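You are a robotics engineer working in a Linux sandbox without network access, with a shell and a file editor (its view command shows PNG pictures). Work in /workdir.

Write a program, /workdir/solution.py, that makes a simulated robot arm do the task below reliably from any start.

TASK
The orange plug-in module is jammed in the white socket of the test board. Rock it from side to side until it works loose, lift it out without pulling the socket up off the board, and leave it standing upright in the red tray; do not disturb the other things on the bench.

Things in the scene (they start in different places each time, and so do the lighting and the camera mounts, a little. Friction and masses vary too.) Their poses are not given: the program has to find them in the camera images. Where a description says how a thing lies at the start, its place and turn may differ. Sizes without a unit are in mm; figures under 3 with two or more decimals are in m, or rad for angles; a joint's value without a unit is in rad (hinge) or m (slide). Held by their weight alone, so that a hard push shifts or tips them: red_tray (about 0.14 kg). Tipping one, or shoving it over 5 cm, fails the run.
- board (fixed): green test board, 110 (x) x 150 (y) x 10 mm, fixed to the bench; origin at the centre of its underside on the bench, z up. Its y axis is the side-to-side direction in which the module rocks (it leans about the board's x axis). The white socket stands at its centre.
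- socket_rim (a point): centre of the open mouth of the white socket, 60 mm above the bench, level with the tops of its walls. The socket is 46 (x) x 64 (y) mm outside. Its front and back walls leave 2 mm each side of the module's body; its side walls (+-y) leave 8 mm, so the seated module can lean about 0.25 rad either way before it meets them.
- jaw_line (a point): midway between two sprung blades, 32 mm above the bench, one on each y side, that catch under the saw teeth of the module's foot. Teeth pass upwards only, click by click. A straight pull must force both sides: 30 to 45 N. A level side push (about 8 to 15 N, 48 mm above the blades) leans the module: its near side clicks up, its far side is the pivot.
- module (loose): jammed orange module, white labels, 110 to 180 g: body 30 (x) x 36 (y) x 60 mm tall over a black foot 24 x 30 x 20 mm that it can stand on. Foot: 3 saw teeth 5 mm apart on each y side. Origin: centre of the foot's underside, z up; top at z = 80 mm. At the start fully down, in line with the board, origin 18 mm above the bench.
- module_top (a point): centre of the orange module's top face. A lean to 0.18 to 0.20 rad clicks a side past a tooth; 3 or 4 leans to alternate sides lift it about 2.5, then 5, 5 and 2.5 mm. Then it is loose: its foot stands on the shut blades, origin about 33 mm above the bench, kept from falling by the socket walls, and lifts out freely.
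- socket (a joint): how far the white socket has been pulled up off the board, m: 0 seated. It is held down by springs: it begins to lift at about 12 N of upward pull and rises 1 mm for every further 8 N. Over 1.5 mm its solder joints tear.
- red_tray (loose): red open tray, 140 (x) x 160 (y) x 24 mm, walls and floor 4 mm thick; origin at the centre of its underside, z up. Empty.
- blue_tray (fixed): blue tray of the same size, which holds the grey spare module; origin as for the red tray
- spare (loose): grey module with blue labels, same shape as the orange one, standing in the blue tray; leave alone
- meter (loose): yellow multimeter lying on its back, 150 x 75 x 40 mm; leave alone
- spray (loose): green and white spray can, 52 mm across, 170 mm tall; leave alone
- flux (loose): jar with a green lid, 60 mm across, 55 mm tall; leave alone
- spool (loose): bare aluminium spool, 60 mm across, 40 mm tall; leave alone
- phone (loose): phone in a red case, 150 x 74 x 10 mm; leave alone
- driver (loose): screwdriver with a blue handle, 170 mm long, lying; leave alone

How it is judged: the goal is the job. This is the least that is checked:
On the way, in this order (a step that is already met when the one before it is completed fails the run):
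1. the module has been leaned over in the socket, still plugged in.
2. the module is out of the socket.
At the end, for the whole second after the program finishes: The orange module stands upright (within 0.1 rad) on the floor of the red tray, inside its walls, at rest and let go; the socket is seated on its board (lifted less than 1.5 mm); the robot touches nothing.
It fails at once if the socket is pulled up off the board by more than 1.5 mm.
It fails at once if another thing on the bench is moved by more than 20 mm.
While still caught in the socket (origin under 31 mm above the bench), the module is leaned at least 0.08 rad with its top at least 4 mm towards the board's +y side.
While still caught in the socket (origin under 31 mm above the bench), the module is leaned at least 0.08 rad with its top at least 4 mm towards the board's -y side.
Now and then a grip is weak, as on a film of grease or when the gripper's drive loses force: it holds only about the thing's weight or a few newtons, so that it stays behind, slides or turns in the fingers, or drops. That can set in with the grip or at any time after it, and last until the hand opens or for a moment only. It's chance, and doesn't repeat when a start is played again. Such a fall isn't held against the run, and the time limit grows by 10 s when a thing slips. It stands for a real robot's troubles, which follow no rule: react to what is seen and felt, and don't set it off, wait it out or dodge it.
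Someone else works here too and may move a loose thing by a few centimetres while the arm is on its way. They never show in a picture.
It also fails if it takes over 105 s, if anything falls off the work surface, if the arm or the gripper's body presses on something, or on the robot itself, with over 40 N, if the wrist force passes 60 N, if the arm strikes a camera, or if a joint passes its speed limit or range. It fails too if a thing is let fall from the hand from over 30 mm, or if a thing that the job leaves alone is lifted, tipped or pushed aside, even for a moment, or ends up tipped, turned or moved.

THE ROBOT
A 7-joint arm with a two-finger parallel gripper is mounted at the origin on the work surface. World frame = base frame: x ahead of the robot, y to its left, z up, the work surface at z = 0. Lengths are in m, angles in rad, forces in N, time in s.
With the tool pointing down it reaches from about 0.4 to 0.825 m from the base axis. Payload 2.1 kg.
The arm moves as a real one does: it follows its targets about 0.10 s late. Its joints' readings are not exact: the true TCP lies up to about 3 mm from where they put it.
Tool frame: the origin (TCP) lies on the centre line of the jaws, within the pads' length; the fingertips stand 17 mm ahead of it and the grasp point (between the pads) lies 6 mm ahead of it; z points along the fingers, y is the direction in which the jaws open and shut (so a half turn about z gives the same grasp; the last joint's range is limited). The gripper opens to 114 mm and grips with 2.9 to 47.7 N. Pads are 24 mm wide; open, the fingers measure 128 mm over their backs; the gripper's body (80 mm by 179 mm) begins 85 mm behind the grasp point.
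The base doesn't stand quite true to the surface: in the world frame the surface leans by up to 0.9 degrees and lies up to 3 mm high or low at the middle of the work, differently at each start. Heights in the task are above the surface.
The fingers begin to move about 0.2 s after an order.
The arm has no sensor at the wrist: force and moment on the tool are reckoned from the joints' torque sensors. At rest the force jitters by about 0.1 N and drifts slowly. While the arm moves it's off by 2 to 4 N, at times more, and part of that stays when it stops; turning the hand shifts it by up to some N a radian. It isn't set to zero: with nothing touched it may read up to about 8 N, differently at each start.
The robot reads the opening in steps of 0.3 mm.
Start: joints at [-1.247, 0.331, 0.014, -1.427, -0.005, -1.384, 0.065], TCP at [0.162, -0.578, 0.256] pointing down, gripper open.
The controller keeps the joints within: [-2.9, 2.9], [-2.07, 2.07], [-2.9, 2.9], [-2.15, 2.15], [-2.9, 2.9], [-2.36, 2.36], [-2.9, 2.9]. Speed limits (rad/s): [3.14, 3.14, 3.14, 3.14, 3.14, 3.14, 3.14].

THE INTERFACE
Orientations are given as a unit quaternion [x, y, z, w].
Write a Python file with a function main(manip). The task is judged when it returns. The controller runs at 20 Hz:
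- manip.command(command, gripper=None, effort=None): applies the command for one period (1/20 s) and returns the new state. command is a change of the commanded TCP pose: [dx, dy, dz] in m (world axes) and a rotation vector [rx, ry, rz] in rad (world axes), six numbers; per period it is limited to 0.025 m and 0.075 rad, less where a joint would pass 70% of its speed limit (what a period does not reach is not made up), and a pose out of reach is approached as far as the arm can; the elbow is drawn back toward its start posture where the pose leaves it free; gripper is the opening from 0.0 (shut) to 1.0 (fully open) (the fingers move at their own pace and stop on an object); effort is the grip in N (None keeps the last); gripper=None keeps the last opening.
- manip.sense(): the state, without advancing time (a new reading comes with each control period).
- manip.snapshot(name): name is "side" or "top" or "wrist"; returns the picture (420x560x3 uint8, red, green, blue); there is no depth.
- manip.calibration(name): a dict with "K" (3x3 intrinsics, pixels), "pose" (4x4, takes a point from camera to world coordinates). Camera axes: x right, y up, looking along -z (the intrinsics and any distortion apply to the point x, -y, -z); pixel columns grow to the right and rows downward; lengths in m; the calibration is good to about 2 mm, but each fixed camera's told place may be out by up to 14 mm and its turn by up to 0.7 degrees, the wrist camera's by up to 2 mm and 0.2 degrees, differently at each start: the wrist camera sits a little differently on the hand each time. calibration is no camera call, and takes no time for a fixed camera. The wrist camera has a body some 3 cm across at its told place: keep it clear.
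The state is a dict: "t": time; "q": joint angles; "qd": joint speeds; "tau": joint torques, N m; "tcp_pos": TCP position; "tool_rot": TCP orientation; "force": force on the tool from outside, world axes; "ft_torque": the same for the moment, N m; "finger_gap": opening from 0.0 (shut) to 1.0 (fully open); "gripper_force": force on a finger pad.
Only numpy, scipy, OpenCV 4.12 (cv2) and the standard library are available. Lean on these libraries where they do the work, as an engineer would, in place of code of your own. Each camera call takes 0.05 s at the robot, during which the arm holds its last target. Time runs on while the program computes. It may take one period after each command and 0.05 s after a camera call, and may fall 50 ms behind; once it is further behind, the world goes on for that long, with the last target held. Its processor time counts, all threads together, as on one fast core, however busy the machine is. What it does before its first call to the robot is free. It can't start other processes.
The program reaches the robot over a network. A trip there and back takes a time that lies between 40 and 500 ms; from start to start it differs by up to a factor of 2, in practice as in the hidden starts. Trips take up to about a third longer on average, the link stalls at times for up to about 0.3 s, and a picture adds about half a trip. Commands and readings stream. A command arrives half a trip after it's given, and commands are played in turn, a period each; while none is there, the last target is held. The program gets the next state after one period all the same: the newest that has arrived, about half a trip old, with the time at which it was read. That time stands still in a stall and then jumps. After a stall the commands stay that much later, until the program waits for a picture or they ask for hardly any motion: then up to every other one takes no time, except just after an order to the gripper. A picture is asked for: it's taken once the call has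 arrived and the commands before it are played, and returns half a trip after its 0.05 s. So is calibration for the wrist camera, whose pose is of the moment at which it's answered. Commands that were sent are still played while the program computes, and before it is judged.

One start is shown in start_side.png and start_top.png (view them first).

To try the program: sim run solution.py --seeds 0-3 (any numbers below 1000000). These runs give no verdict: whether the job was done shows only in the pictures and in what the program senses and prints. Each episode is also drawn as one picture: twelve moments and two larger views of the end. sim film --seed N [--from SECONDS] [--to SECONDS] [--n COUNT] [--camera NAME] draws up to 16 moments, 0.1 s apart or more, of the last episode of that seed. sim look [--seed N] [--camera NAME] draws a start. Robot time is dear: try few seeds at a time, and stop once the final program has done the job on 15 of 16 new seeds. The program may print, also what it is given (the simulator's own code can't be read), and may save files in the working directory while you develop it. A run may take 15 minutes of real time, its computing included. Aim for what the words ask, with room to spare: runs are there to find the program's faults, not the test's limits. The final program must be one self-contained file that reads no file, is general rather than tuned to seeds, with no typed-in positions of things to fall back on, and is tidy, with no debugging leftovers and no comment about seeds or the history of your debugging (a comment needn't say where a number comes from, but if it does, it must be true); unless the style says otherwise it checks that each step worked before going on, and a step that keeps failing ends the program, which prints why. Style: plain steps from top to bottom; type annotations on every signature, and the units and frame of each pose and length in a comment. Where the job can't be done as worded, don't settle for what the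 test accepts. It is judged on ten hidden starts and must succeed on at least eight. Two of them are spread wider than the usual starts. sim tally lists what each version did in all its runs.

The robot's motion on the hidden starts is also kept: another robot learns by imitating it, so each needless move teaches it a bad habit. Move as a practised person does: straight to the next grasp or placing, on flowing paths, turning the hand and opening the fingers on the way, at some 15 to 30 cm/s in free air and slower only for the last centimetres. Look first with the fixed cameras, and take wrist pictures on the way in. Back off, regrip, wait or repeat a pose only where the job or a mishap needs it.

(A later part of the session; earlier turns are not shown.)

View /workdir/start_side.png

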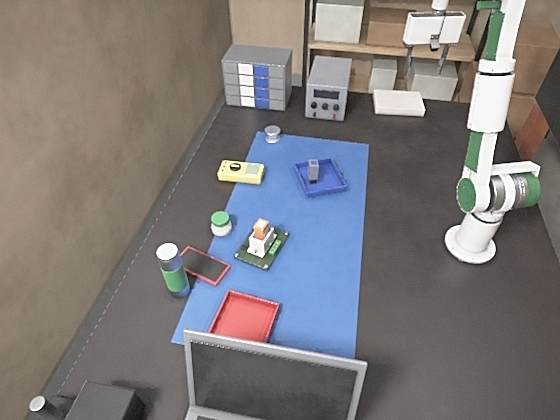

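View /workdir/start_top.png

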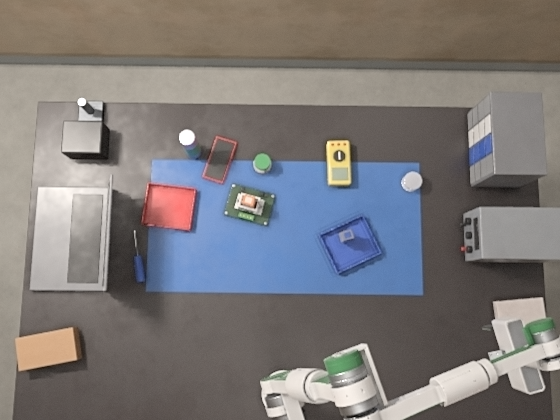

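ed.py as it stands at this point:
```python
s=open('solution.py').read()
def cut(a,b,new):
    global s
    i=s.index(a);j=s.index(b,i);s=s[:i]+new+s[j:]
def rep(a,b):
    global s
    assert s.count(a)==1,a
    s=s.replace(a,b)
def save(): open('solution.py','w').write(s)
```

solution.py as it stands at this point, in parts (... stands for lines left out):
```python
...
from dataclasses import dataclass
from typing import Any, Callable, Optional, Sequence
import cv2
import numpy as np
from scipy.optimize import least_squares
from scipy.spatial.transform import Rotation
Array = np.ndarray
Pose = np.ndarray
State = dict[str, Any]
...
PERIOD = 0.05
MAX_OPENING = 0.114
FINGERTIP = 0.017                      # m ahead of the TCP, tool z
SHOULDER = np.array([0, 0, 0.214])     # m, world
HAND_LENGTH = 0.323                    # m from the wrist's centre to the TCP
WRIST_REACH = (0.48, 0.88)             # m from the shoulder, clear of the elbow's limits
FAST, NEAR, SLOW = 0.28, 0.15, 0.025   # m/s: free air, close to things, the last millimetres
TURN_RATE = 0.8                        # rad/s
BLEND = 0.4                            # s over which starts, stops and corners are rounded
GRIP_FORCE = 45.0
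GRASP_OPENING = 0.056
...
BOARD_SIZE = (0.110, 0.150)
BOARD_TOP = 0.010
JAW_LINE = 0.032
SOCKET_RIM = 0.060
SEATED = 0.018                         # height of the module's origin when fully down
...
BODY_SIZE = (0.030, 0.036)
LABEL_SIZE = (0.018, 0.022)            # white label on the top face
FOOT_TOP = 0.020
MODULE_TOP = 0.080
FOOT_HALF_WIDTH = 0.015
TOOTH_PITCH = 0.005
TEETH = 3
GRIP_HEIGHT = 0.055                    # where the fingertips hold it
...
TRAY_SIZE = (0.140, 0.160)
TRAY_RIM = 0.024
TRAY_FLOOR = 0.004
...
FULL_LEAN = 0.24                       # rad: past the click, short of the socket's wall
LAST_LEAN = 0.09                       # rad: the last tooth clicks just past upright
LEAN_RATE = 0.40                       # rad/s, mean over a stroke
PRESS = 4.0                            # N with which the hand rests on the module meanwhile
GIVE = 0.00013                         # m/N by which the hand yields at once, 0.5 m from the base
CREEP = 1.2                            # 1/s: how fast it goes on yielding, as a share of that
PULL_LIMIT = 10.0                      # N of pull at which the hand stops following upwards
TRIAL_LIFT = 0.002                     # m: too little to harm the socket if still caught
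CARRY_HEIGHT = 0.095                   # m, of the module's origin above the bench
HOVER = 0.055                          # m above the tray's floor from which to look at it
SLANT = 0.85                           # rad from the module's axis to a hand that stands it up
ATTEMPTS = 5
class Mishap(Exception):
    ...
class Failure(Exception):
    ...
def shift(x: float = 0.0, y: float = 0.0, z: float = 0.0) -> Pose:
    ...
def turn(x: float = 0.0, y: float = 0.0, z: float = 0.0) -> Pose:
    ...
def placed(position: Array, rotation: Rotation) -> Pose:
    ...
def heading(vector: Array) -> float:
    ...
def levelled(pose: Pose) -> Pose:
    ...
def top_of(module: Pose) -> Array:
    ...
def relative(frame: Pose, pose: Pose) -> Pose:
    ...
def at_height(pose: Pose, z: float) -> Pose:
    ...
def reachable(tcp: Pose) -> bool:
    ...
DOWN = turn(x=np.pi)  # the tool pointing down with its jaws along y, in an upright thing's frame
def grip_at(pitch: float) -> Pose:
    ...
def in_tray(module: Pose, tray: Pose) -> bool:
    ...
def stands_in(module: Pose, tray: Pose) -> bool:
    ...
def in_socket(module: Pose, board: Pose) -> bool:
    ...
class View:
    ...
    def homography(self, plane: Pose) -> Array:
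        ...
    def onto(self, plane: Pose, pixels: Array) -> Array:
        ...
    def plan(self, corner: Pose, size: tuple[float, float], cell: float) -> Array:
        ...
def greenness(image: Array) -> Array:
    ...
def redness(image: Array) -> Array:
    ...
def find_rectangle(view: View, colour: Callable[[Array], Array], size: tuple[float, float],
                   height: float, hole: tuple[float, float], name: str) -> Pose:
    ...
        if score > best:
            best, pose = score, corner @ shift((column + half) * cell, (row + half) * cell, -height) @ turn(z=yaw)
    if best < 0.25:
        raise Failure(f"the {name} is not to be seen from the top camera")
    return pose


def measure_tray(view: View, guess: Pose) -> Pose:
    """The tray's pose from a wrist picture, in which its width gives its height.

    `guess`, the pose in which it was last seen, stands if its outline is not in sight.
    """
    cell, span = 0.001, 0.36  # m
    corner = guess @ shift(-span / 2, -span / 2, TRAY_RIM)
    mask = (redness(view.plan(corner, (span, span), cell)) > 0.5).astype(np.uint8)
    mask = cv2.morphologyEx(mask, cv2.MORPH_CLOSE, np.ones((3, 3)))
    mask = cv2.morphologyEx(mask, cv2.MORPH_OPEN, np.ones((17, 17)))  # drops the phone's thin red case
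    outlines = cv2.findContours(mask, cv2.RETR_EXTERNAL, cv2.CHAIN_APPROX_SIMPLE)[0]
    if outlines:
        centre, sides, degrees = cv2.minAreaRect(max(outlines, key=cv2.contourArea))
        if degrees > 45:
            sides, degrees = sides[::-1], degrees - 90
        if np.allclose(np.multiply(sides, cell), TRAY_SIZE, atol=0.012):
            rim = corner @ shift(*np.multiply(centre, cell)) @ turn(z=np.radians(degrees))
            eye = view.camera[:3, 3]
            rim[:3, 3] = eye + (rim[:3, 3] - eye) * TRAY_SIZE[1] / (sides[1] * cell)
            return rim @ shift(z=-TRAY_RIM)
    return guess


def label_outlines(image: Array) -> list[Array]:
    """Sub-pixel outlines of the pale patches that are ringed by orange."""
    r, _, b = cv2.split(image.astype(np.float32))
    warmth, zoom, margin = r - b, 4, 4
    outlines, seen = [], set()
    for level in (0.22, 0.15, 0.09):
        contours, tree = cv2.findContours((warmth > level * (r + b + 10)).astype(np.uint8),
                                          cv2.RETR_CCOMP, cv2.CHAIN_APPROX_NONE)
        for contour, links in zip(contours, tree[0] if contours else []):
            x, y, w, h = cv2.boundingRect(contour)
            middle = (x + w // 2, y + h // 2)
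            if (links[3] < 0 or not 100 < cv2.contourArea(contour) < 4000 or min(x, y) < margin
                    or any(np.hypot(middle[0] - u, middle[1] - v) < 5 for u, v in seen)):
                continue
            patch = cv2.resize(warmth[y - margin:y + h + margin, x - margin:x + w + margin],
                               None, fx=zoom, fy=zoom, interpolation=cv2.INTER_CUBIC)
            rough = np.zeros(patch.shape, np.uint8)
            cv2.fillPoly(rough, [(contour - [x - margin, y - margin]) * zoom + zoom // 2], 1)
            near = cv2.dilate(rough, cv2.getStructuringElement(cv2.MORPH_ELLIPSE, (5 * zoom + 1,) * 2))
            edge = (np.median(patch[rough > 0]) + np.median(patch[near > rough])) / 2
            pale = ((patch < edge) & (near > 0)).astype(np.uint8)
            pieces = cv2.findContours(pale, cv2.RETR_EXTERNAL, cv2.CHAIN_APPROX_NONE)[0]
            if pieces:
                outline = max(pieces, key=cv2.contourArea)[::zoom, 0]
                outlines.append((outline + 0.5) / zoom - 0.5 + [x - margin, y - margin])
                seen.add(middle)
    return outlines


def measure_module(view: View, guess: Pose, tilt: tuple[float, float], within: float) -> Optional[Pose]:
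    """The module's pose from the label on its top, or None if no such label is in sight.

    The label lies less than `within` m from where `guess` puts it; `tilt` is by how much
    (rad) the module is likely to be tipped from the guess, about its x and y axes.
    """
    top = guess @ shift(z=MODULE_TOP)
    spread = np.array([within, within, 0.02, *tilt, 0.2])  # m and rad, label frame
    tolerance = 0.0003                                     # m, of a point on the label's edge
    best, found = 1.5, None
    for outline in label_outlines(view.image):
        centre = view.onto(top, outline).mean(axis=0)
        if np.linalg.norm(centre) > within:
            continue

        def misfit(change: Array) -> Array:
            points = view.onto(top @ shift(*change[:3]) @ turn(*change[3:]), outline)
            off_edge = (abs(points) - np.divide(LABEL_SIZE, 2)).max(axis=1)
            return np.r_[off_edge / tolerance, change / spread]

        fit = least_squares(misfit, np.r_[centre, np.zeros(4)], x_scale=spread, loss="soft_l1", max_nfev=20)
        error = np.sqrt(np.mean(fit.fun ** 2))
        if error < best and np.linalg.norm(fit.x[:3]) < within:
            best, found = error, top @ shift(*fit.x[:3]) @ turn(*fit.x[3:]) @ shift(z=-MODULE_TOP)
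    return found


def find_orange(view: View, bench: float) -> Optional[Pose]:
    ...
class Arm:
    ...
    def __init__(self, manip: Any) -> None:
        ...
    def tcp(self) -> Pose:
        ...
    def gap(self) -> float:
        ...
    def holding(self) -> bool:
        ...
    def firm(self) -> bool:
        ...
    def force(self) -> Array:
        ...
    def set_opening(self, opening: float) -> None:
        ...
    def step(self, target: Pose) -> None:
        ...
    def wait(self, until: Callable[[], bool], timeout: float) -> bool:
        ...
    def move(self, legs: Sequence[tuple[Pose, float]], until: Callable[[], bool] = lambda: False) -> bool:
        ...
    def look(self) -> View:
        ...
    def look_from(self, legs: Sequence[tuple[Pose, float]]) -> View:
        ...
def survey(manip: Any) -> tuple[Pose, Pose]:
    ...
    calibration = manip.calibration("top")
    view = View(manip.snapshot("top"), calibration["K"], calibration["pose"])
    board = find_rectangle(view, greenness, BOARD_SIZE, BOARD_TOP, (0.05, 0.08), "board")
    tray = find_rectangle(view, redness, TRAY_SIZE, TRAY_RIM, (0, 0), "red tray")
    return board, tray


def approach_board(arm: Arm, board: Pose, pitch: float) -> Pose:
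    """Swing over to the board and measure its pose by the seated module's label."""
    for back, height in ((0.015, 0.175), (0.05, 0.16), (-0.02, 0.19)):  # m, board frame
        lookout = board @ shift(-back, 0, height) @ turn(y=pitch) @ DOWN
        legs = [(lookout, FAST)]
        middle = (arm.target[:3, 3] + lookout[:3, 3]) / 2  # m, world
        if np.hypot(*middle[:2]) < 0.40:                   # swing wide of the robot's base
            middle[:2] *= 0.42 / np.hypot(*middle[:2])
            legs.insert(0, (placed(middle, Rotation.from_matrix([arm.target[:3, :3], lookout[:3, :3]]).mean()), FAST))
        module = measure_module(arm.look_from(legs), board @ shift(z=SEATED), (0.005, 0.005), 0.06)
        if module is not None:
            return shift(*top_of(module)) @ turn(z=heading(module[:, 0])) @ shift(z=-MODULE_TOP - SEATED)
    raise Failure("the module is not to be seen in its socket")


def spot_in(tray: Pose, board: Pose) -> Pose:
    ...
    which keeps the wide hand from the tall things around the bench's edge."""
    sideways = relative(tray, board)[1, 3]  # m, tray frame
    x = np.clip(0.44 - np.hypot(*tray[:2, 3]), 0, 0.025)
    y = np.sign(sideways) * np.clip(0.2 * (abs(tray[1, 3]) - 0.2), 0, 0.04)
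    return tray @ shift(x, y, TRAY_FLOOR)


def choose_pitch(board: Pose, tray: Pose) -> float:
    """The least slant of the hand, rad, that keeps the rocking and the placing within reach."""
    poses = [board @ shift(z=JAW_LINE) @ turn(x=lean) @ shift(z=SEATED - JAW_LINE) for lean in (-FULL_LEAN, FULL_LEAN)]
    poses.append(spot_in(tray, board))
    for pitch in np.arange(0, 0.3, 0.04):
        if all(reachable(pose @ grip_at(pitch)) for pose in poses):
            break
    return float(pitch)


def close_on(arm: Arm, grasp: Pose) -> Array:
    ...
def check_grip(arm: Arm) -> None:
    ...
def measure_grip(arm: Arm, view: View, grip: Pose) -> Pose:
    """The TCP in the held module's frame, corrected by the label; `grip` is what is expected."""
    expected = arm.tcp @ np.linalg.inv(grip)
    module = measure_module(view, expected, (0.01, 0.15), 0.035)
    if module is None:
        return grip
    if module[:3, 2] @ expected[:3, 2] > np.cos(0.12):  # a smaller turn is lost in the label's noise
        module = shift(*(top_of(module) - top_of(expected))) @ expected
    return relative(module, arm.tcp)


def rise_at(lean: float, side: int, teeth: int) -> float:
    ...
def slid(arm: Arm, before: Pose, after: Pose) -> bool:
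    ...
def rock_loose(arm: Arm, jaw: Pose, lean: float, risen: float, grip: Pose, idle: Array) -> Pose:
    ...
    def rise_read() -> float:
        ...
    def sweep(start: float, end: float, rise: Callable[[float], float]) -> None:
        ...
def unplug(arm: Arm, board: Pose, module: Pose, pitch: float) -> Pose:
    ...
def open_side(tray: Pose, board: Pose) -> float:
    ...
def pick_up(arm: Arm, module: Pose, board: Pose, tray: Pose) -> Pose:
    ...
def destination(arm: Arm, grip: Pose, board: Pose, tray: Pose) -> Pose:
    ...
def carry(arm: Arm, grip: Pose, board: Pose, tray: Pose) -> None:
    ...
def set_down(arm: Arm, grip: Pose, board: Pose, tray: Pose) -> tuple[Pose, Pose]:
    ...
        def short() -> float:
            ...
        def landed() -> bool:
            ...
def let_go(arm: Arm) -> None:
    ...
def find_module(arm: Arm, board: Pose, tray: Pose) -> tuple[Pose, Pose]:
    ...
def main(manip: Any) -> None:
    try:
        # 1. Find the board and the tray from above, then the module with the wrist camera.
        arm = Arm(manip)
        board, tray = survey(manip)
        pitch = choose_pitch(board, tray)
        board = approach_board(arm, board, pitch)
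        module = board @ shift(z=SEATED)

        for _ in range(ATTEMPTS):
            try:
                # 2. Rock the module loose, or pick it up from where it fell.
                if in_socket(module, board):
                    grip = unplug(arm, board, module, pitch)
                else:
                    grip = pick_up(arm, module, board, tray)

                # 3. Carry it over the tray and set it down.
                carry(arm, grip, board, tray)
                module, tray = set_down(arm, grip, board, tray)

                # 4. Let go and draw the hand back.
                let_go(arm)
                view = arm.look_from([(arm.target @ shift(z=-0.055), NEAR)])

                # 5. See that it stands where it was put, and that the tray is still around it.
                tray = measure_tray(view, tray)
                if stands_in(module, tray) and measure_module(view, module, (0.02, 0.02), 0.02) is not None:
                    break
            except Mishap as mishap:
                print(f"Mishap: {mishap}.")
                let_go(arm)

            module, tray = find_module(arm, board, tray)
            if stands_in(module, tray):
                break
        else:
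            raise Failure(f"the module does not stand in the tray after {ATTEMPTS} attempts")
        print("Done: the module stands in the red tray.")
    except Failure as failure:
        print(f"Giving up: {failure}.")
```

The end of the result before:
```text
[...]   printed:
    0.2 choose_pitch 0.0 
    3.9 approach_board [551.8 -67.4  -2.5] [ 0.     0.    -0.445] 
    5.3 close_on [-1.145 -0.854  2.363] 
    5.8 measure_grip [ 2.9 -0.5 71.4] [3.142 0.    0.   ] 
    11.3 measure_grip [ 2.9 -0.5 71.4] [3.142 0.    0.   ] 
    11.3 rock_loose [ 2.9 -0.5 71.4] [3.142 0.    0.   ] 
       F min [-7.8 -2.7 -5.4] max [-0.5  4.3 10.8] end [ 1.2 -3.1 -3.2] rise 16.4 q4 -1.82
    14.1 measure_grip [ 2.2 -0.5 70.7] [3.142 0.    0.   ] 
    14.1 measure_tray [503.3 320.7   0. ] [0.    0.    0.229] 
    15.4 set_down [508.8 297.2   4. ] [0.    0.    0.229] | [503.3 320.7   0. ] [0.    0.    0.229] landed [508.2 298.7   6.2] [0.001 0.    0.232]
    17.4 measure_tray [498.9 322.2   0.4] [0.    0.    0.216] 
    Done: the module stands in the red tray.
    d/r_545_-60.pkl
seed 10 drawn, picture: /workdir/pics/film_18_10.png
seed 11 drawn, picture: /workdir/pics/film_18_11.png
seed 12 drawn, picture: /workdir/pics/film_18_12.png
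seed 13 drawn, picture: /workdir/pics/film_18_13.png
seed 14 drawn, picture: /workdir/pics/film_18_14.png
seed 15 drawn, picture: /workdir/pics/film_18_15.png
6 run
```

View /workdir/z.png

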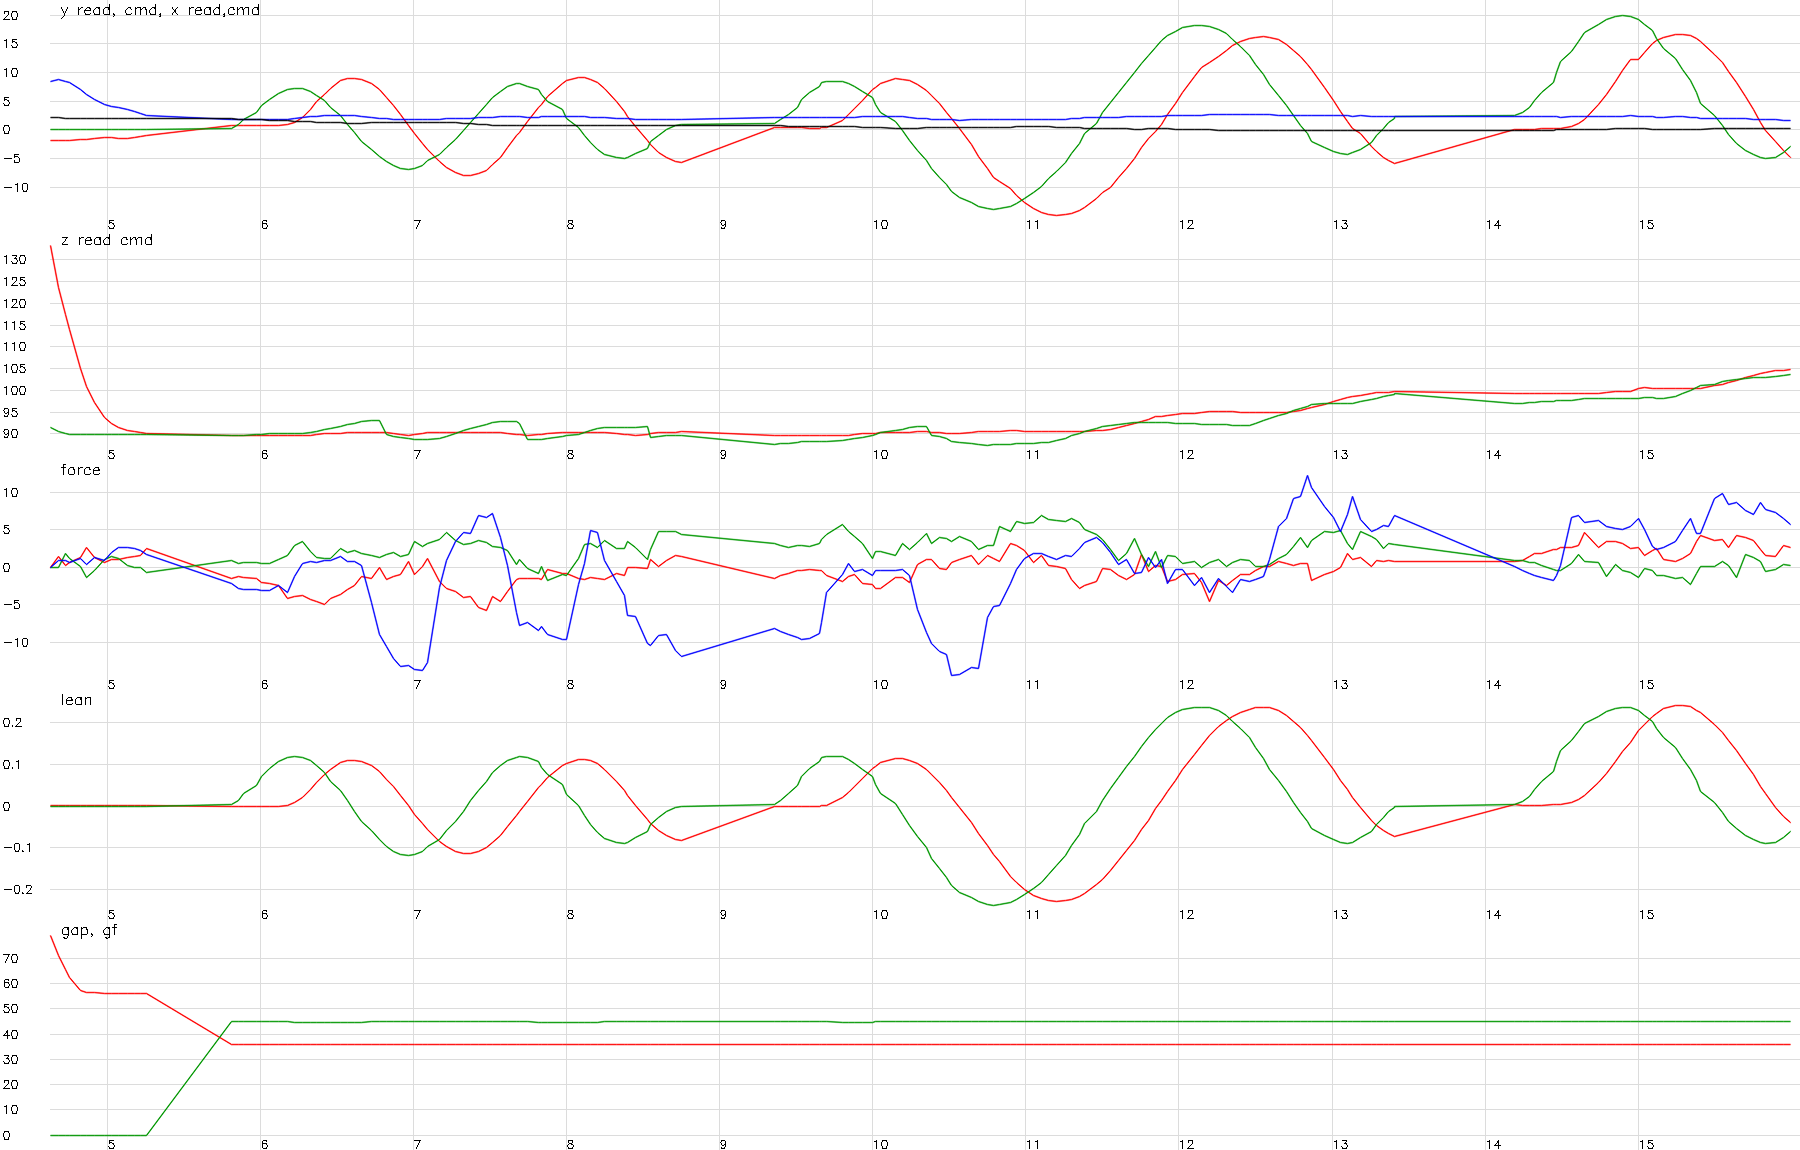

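```bash
cd /workdir; python3 -c "
import pickle
from solution import *
rows=[]
for f in ('420_175','560_5','540_-114','545_-60'):
  D=pickle.load(open(f'd/r_{f}.pkl','rb'));P=[p[0] for p in D['pics']]
  c=lambda p:cv2.resize(p[215:320,235:340],(420,420),interpolation=2)
  rows.append(np.hstack([c(P[1]),c(P[2]),c(P[3]),P[3][:,100:480],cv2.cvtColor((redness(P[3])*255).astype(np.uint8),cv2.COLOR_GRAY2RGB)[:,100:480]]))
cv2.imwrite('z.png',np.vstack(rows)[...,::-1])"
```

View /workdir/z.png

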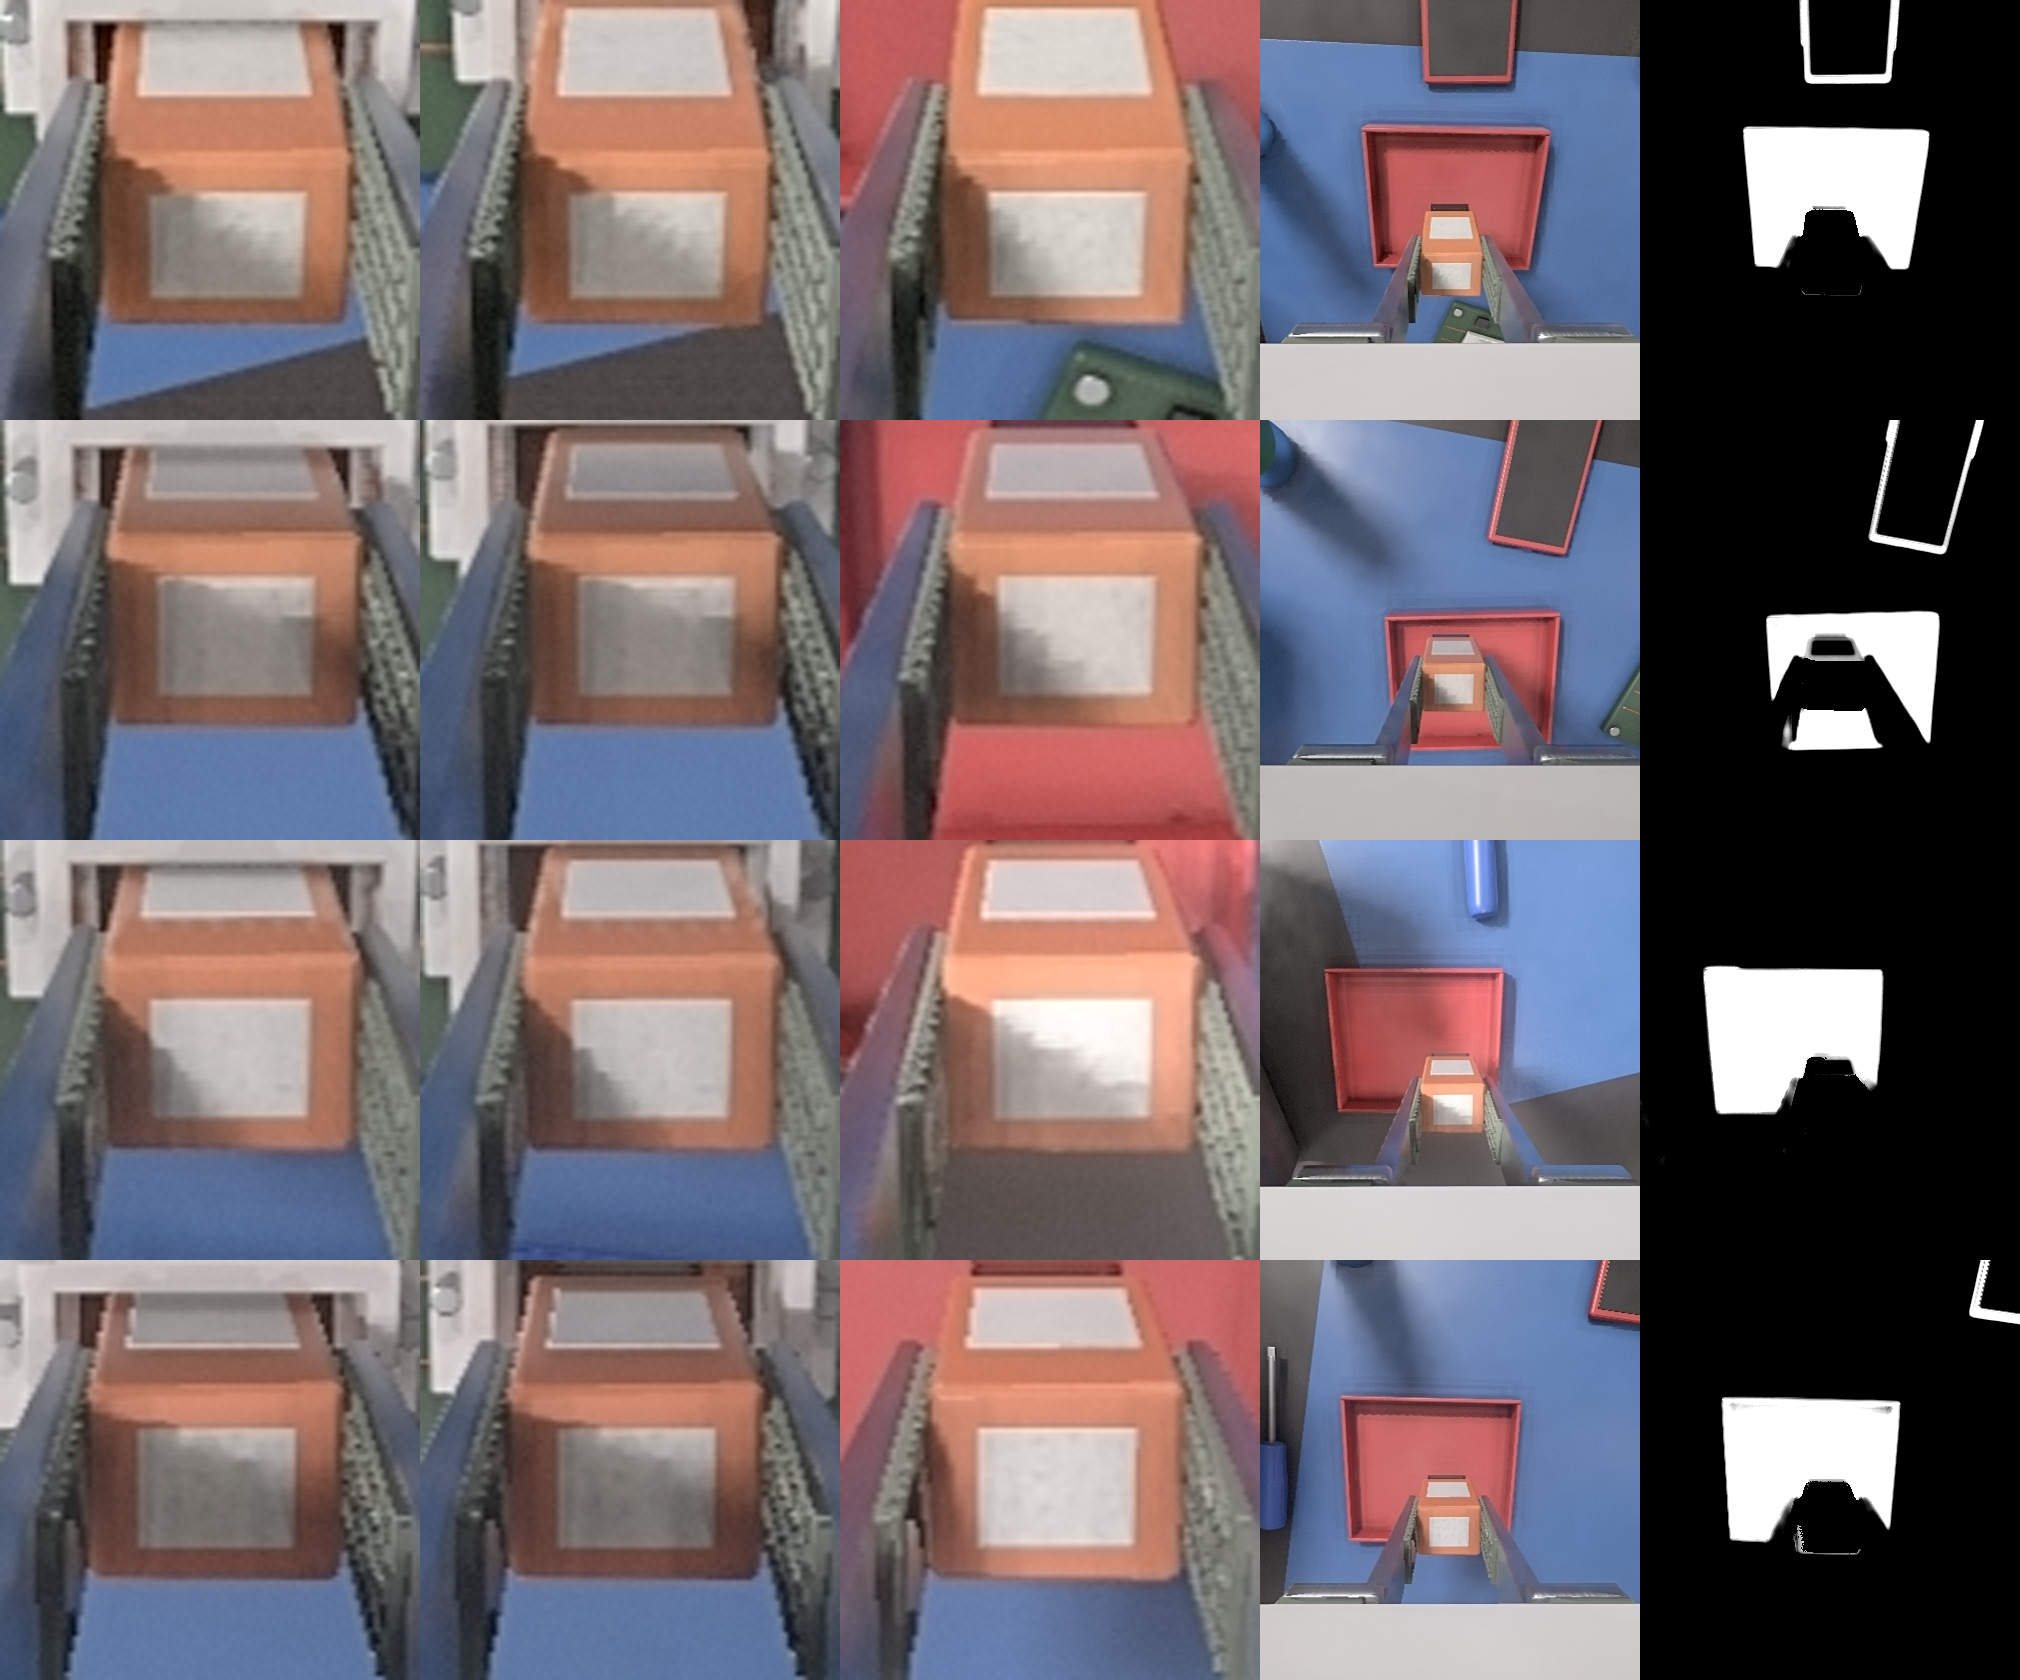

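```bash
cd /workdir; cat > tv2.py <<'E'
import pickle,glob,sys,time
src=open('solution.py').read()
if len(sys.argv)>1:
  src=src.replace("        if error < best","        print('     ',round(error,2),fit.x[:3]*1e3,fit.x[3:],fit.nfev)\n        if error < best").replace("        if degrees > 45","        print('    ',sides,degrees)\n        if degrees > 45")
exec(src)
np.set_printoptions(precision=2,suppress=True,linewidth=170)
for f in sorted(glob.glob('d/r_*.pkl')):
  D=pickle.load(open(f,'rb'));ev=dict((e[0],e[1]) for e in D['ev'][::-1]);print(f);pitch=ev.get('choose_pitch',.12)
  for im,K,cam,s,ph in D['pics']:
    v=View(im,K,cam);T=placed(s['tcp_pos'],Rotation.from_quat(s['tool_rot']));t=time.process_time()
    if s['finger_gap']<.4:
      m=measure_module(v,T@np.linalg.inv(grip_at(pitch)),(.01,.15),.035)
      print('  held',None if m is None else (top_of(relative(T,m))*1e3,round(Rotation.from_matrix(relative(m,T@DOWN)[:3,:3]).as_rotvec()[1]-pitch,3)),round(time.process_time()-t,3))
    elif ph=='approach_board':
      m=measure_module(v,ev['survey'][0]@shift(z=.018),(.005,.005),.06);print('  board',top_of(m)*1e3,round(heading(m[:,0]),3))
    else:
      m=measure_module(v,shift(*T[:2,3],.004)@turn(z=heading(T[:,0])),(.02,.02),.03);print('  end',None if m is None else m[:3,3]*1e3)
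    if ph in('set_down','carry',''):
      g=ev['survey'][1];m=measure_tray(v,g);print('  tray','FAIL' if m is g else m[:3,3]*1e3,round(heading(m[:,0]),3))
E
python3 tv2.py v | grep -A28 -E "540_-114|545_-60|420_175|560_5" | head -120
```

```text
d/r_420_175.pkl
      0.46 [  1.82 -12.39   1.45] [0. 0. 0.] 5
  board [417.94 162.65  99.45] -0.31
      0.42 [-3.3  -0.82 -1.65] [-0.02 -0.04  0.01] 9
  held (array([-6.98,  0.82, -5.53]), np.float64(0.045)) 0.032
     (152.77011108398438, 59.878631591796875) 88.93909454345703
  tray FAIL 0.049
      0.43 [-3.23 -0.83 -1.57] [-0.02 -0.05  0.01] 9
      1.32 [27.23 -0.47 -3.36] [-0.   -0.42  0.  ] 19
  held (array([-6.92,  0.83, -5.62]), np.float64(0.046)) 0.061
      0.66 [ 1.54 -0.39  4.95] [ 0.02 -0.06  0.01] 10
      1.32 [27.76 -0.44 -2.24] [-0.01 -0.43  0.  ] 20
  held (array([ -3.25,   0.39, -12.81]), np.float64(0.064)) 0.06
     (159.85511779785156, 139.4857635498047) 89.18154907226562
  tray [621.09 223.    -0.23] 0.035
      0.52 [-13.1   -1.52   2.47] [ 0.01 -0.   -0.01] 7
      3.33 [10.16 -1.29 -9.92] [-0.02 -0.49  0.03] 20
  end [618.18 217.87   6.48]
     (161.0, 141.0) 90.0
  tray [620.78 222.51   1.6 ] 0.049
d/r_435_25.pkl
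      0.65 [-9.79 -0.69  2.45] [-0.    0.    0.01] 6
  board [426.57  19.96 100.45] 0.476
      0.6 [-3.15  0.35 -3.83] [-0.03  0.01  0.02] 12
  held (array([-5.67, -0.35, -3.64]), np.float64(-0.009)) 0.031
     (41.0, 51.0) 90.0
  tray FAIL -0.071
      0.69 [-2.63  0.38 -3.06] [-0.04  0.    0.02] 12
  held (array([-5.24, -0.38, -4.46]), np.float64(-0.004)) 0.03
--
d/r_540_-114.pkl
      0.52 [ -1.37 -12.14   1.15] [0.   0.   0.02] 9
  board [ 542.87 -126.87   99.15] 0.367
      1.88 [ 5.43 -0.04 15.51] [ 0.1  -0.18  0.01] 12
  held None 0.04
  tray FAIL -0.251
      1.99 [ 5.19 -0.16 15.3 ] [ 0.1  -0.16  0.02] 14
      11.11 [17.11 -1.01 -4.3 ] [ 0.    0.25 -0.  ] 20
  held None 0.064
      0.61 [ 0.66 -1.27  4.79] [ 0.01  0.01 -0.  ] 9
      11.56 [18.76 -0.81  0.73] [ 0.    0.25 -0.01] 20
  held (array([  0.66,   1.27, -12.79]), np.float64(-0.013)) 0.062
     (160.0, 140.0) 90.0
  tray [405.11 417.09   0.  ] -0.251
      0.6 [ 0.4  -2.25 -0.54] [0.   0.04 0.01] 11
      10.57 [18.41 -1.03  3.75] [ 0.    0.05 -0.03] 19
  end [391.04 378.68   3.54]
     (161.28973388671875, 141.21279907226562) 89.55585479736328
  tray [402.65 417.18   2.12] -0.259
d/r_545_-60.pkl
      0.67 [ 9.3  -3.85 -2.48] [ 0.   -0.   -0.01] 5
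  board [551.84 -67.39  95.52] -0.445
      0.66 [-2.92  0.52  0.57] [-0.01 -0.06 -0.  ] 7
  held (array([-2.92, -0.52, -8.57]), np.float64(0.064)) 0.025
  tray FAIL 0.229
      0.72 [-2.91  0.51  0.59] [-0.01 -0.06  0.  ] 8
      11.45 [15.77  1.   -4.91] [ 0.    0.26 -0.  ] 20
  held (array([-2.91, -0.51, -8.59]), np.float64(0.063)) 0.054
      0.45 [-2.22  0.5   1.3 ] [ 0.01 -0.01 -0.01] 8
      11.75 [17.05  1.09 -1.34] [0.   0.25 0.01] 20
  held (array([-2.22, -0.5 , -9.3 ]), np.float64(0.014)) 0.064
     (160.0, 138.0) 90.0
  tray [503.34 320.65   0.  ] 0.229
      0.59 [-3.74  1.49  1.28] [ 0.02 -0.01 -0.01] 8
      11.47 [16.48  2.2   8.62] [-0.    0.04  0.  ] 17
  end [507.04 299.65   5.3 ]
     (160.2560577392578, 139.74493408203125) 89.26547241210938
  tray [498.88 322.2    0.43] 0.216
d/r_560_5.pkl
      0.69 [-19.56 -27.89   3.46] [0.   0.   0.01] 5
  board [534.13 -17.16 101.46] -0.236
      0.75 [-0.37 -2.16  2.03] [-0.   -0.11  0.  ] 8
  held (array([ -0.37,   2.16, -10.03]), np.float64(0.107)) 0.026
     (140.0, 140.0) 90.0
  tray FAIL 0.169
      0.73 [-0.19 -2.15  2.41] [-0.   -0.11  0.01] 8
      10.81 [17.37 -1.48 -0.59] [ 0.    0.26 -0.  ] 20
  held (array([ -0.19,   2.15, -10.41]), np.float64(0.11)) 0.052
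      1.58 [ 5.51 -0.69 15.08] [ 0.08 -0.15  0.02] 12
      11.37 [17.96 -1.39 -1.22] [ 0.    0.25 -0.01] 20
  held None 0.065
     (160.0, 111.0) 90.0
  tray FAIL 0.169
      0.53 [-1.85 -2.77  2.27] [0.03 0.01 0.01] 9
      4.83 [20.5  -1.37 -4.32] [-0.03 -0.58  0.09] 20
  end [573.56 249.53   6.3 ]
     (142.2742919921875, 160.4529266357422) 1.7899105548858643
  tray [532.82 219.16   0.77] 0.2
d/r_570_5.pkl
      0.66 [  3.09 -32.4    0.48] [-0.    0.   -0.02] 6
  board [587.4  -22.5   98.48] 0.453
      0.33 [1.51 0.07 1.07] [-0.   -0.02  0.  ] 7
  held (array([ 1.51, -0.07, -9.07]), np.float64(0.023)) 0.024
  tray FAIL 0.049
      0.38 [1.51 0.07 1.07] [-0.01 -0.02  0.01] 8
      11.0 [18.9   0.6  -3.51] [0.   0.24 0.  ] 20
  held (array([ 1.51, -0.07, -9.07]), np.float64(0.021)) 0.052
```

```bash
cd /workdir; python3 - <<'E'
from ed import *
cut("    outlines = cv2.findContours(mask, cv2.RETR_EXTERNAL, cv2.CHAIN_APPROX_SIMPLE)[0]","def label_outlines",'''    if not mask.any():
        return None
    centre, sides, degrees = cv2.minAreaRect(cv2.findNonZero(mask))
    if degrees > 45:
        sides, degrees = sides[::-1], degrees - 90
    depth, width = np.multiply(sides, cell)
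    if abs(width - TRAY_SIZE[1]) > 0.012 or not 0.4 < depth / TRAY_SIZE[0] < 1.1:
        return None
    # Go by the edge on the camera's side: the hand may hide the other one.
    rim = corner @ shift(*np.multiply(centre, cell)) @ turn(z=np.radians(degrees))
    hidden = TRAY_SIZE[0] * width / TRAY_SIZE[1] - depth
    rim = rim @ shift(x=-np.sign(rim[:3, 0] @ view.camera[:3, 1]) * hidden / 2)
    eye = view.camera[:3, 3]
    rim[:3, 3] = eye + (rim[:3, 3] - eye) * TRAY_SIZE[1] / width
    return rim @ shift(z=-TRAY_RIM)


''')
cut("def measure_tray","    cell, span",'''def measure_tray(view: View, guess: Pose) -> Optional[Pose]:
    """The tray's pose from a wrist picture, or None if too little of it is in sight.

    Its apparent width gives its height.
    """
''')
rep("    warmth, zoom, margin = r - b, 4, 4","    warmth = (r - b) / (r + b + 10)  # hardly changed by shadows\n    zoom, margin = 4, 4")
rep("(warmth > level * (r + b + 10))","(warmth > level)")
rep("    tolerance = 0.0003                                     # m, of a point on the label's edge\n    best, found = 1.5, None","    best, found = 0.0005, None                             # m: the worst outline that still is the label")
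cut("        def misfit","    return found",'''        def off_edge(change: Array) -> Array:
            points = view.onto(top @ shift(*change[:3]) @ turn(*change[3:]), outline)
            return (abs(points) - np.divide(LABEL_SIZE, 2)).max(axis=1)

        weight = 1 / (0.00006 * np.sqrt(len(outline)))  # 1/m; neighbouring points err together
        change = least_squares(lambda c: np.r_[weight * off_edge(c), c / spread], np.r_[centre, np.zeros(4)],
                               x_scale=spread, max_nfev=12).x
        error = np.sqrt(np.mean(off_edge(change) ** 2))
        if error < best and np.linalg.norm(change[:3]) < within:
            best, found = error, top @ shift(*change[:3]) @ turn(*change[3:]) @ shift(z=-MODULE_TOP)
''')
cut("    module = measure_module(view, expected","def slid",'''    module = measure_module(view, expected, (0.01, 0.01), 0.035)
    if module is None:
        return grip
    return relative(shift(*(top_of(module) - top_of(expected))) @ expected, arm.tcp)


def rise_at(lean: float, side: int, teeth: int) -> float:
    """How far the module has come up (m) on a stroke towards `side`, whose blade holds it
    `teeth` teeth up. It turns on the other blade, a tooth lower, until it lands on this one."""
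    lever = FOOT_HALF_WIDTH * side * lean
    return max(teeth * TOOTH_PITCH + lever, (teeth - 1) * TOOTH_PITCH - lever)


''')
save()
t=open('tv2.py').read().replace("round(error,2),fit.x[:3]*1e3,fit.x[3:],fit.nfev","round(error*1e3,2),change[:3]*1e3,change[3:]").replace("(.01,.15)","(.01,.01)").replace("m is g","m is None").replace(",round(heading(m[:,0]),3))\n",")\n").replace("ph in('set_down','carry','')","ph in('set_down','carry','') and s['t']>12").replace("        if degrees > 45","    if degrees > 45").replace("\"        print('    ',sides","\"    print('    ',sides")
open('tv2.py','w').write(t)
E
python3 tv2.py v | grep -v "^      [1-9]" | sed 's/array//;s/np.float64//' | paste -sd' ' | sed 's/d\/r_/\n/g; s/   */ /g; s/held/H\n   /g'
```

```text

420_175.pkl 0.11 [ 1.99 -12.35 1.91] [-0. 0. -0.] board [418.12 162.64 99.91] 0.12 [-2.17 -1.12 -0.54] [0. 0. 0.] H
    (([-6.04, 1.12, -6.8 ]), (-0.0)) 0.027 0.11 [-2.17 -1.1 -0.58] [ 0. -0. 0.] H
    (([-6.03, 1.1 , -6.76]), (0.001)) 0.05 0.08 [-2.07 -1.11 -0.6 ] [-0. -0. -0.] H
    (([-5.93, 1.11, -6.76]), (0.002)) 0.049 (159.85511779785156, 139.4857635498047) 89.18154907226562 tray [620.9 222.99 -0.23] 0.1 [-12.71 -1.49 3.02] [ 0. 0. -0.01] 0.88 [11.07 -1.16 -7.6 ] [-0.02 -0.43 0.03] end [618.2 217.4 7.02] (161.0, 141.0) 90.0 tray [620.84 222.52 1.6 ] 
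435_25.pkl 0.16 [-9.75 -0.58 2.56] [-0. 0. 0.01] board [426.57 20.08 100.56] 0.17 [-1.14 0.16 -1.02] [-0. 0.01 0. ] H
    (([-4.01, -0.16, -6.67]), (-0.009)) 0.03 0.19 [-1.25 0.18 -1.24] [-0. 0.01 -0. ] H
    (([-4.09, -0.18, -6.44]), (-0.008)) 0.037 0.17 [-1.17 0.18 -0.98] [0. 0.01 0.01] H
    (([-4.03, -0.18, -6.7 ]), (-0.007)) 0.051 0.15 [-1.4 0.15 -1.27] [0. 0.01 0.01] H
    (([-4.23, -0.15, -6.39]), (-0.006)) 0.057 0.08 [-1.93 0.14 -2.59] [ 0. -0. -0.] H
    (([-4.6 , -0.14, -5.01]), (0.002)) 0.053 (139.8199920654297, 159.73416137695312) 1.5074357986450195 tray [ 447.2 -327.24 -0.44] 0.17 [-11.38 0.5 4.21] [-0.01 -0.02 0.01] 0.95 [12.07 0.44 -5.62] [-0.02 -0.58 0.02] end [ 449. -301.97 8.23] (140.8223876953125, 161.09597778320312) 1.3322198390960693 tray [ 444.99 -327.25 1.8 ] 
495_-109.pkl 0.16 [14.04 9.63 -2.53] [ 0. -0. 0.03] board [ 511.92 -108.13 95.47] 0.09 [-1.01 -1.89 3.78] [-0. -0. -0.] H
    (([ -1.01, 1.89, -11.78]), (0.003)) 0.022 0.1 [-0.99 -1.9 3.81] [-0. -0. -0.01] H
    (([ -0.99, 1.9 , -11.81]), (0.004)) 0.043 0.09 [-0.61 -1.95 4.13] [-0. -0. -0.] H
    (([ -0.61, 1.95, -12.13]), (0.001)) 0.04 (138.1868133544922, 157.2091522216797) 0.4373638927936554 tray [401.88 391.65 -4.73] 0.12 [-0.5 -3.87 -6.95] [-0. -0.01 -0. ] end [401.15 351.72 -2.95] (139.55487060546875, 158.41363525390625) 1.3019527196884155 tray [399.69 393.13 -2.6 ] 
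540_-114.pkl 0.13 [ -0.72 -11.87 3.84] [0. 0. 0.02] board [ 543.38 -126.4 101.84] 0.15 [-0.5 -1.34 1.85] [ 0. -0.01 0. ] H
    (([-0.5 , 1.34, -9.85]), (0.005)) 0.026 0.13 [-0.55 -1.5 1.95] [ 0. -0. 0.01] H
    (([-0.55, 1.5 , -9.95]), (0.002)) 0.049 0.09 [-0.16 -1.77 2.42] [0. 0. 0.01] H
    (([ -0.16, 1.77, -10.42]), (-0.002)) 0.047 (160.0, 140.0) 90.0 tray [405.11 417.09 0. ] 0.15 [ 1.13 -2.19 1.37] [-0.01 -0. 0. ] end [395.02 377.01 5.37] (161.28973388671875, 141.21279907226562) 89.55585479736328 tray [402.69 417.17 2.12] 
545_-60.pkl 0.15 [ 9.72 -3.73 -0.17] [ 0. -0. -0.01] board [552.28 -67.45 97.83] 0.09 [-1.97 0.48 1.83] [ 0. 0. -0.] H
    (([-1.97, -0.48, -9.83]), (-0.0)) 0.024 0.09 [-2.05 0.47 1.69] [ 0. 0. -0.] H
    (([-2.05, -0.47, -9.69]), (-0.001)) 0.046 0.09 [-1.75 0.48 2.01] [ 0. 0. -0.] H
    (([ -1.75, -0.48, -10.01]), (-0.001)) 0.056 (160.0, 138.0) 90.0 tray [502.37 320.42 0. ] 0.14 [-3.15 1.58 2.75] [ 0.01 -0.01 -0.01] end [507.74 298.66 6.75] (160.2560577392578, 139.74493408203125) 89.26547241210938 tray [498.65 322.15 0.43] 
560_5.pkl 0.15 [-19.28 -27.78 3.59] [-0. 0. 0.02] board [534.43 -17.12 101.59] 0.08 [-0.96 -2.3 -0.09] [ 0. 0. -0.] H
    (([-0.96, 2.3 , -7.91]), (-0.001)) 0.022 0.09 [-0.94 -2.33 -0.04] [ 0. 0. -0.] H
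    (([-0.94, 2.33, -7.96]), (-0.001)) 0.042 0.08 [-0.92 -2.33 -0.04] [-0. 0. -0.] H
    (([-0.92, 2.33, -7.96]), (-0.0)) 0.044 (142.26368713378906, 160.4134063720703) 1.4878675937652588 tray [535.62 218.24 0.69] 0.13 [-1.23 -2.76 3.98] [0. 0. 0.] end [575.14 247.65 7.98] (142.2742919921875, 160.4529266357422) 1.7899105548858643 tray [533.74 219.35 0.77] 
570_5.pkl 0.15 [ 3.6 -32.1 2.56] [-0. 0. -0.02] board [587.73 -22.01 100.56] 0.09 [2.19 0.1 2.38] [-0. 0. 0.01] H
    (([ 2.19, -0.1 , -10.38]), (-0.002)) 0.027 0.09 [2.19 0.09 2.38] [-0. 0. 0.01] H
    (([ 2.19, -0.09, -10.38]), (-0.002)) 0.06 0.1 [2.16 0.06 2.23] [-0. 0. 0.01] H
    (([ 2.16, -0.06, -10.23]), (-0.001)) 0.054 (161.0, 138.0) 90.0 tray [562.72 376.99 1.81] 0.12 [2.09 0.51 2.45] [-0. -0. 0.] end [546.51 335.82 6.45] (162.0, 139.0) 90.0 tray [563.75 375.21 3.3 ] 
595_59.pkl 0.19 [-11.95 -11.05 -1.66] [-0. -0. 0.03] board [579.53 54.95 96.34] 0.12 [-1.55 -1.93 4.69] [ 0. 0.01 -0.01] H
    (([ -1.55, 1.93, -12.69]), (-0.006)) 0.027 0.12 [-1.55 -1.92 4.68] [ 0. 0.01 -0. ] H
    (([ -1.55, 1.92, -12.68]), (-0.006)) 0.053 0.12 [-1.5 -1.95 4.61] [0. 0. 0.] H
    (([ -1.5 , 1.95, -12.61]), (-0.005)) 0.051 (156.0, 136.0) 90.0 tray [ 465.47 -380.37 -6.83] 0.13 [-0.59 -1.96 -3.86] [ 0. -0. 0.] end [ 473.69 -344.93 0.14] (157.0, 136.0) 90.0 tray [ 462.96 -381.01 -4.94] 
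635_89.pkl 0.13 [ 9.68 -11.02 -0.73] [0. 0. 0.01] board [640.03 76.22 97.27] 0.08 [-1.39 0.07 6.74] [0. 0. 0.] H
    (([ -1.39, -0.07, -14.74]), (-0.001)) 0.026 0.08 [-1.4 0.07 6.72] [0. 0. 0.] H
    (([ -1.4 , -0.07, -14.72]), (-0.001)) 0.048 0.17 [-0.8 0.09 7.85] [-0. 0.01 0.01] H
    (([ -0.8 , -0.09, -15.85]), (-0.007)) 0.097 (143.97715759277344, 163.06361389160156) 2.2196555137634277 tray [550.79 400.35 4.94] 0.12 [-1.84 -0.78 2.97] [-0. 0.01 0.01] end [543.52 360.52 6.98] (144.96983337402344, 163.6763153076172) 1.8087395429611206 tray [549.35 401.3 5.99]
```

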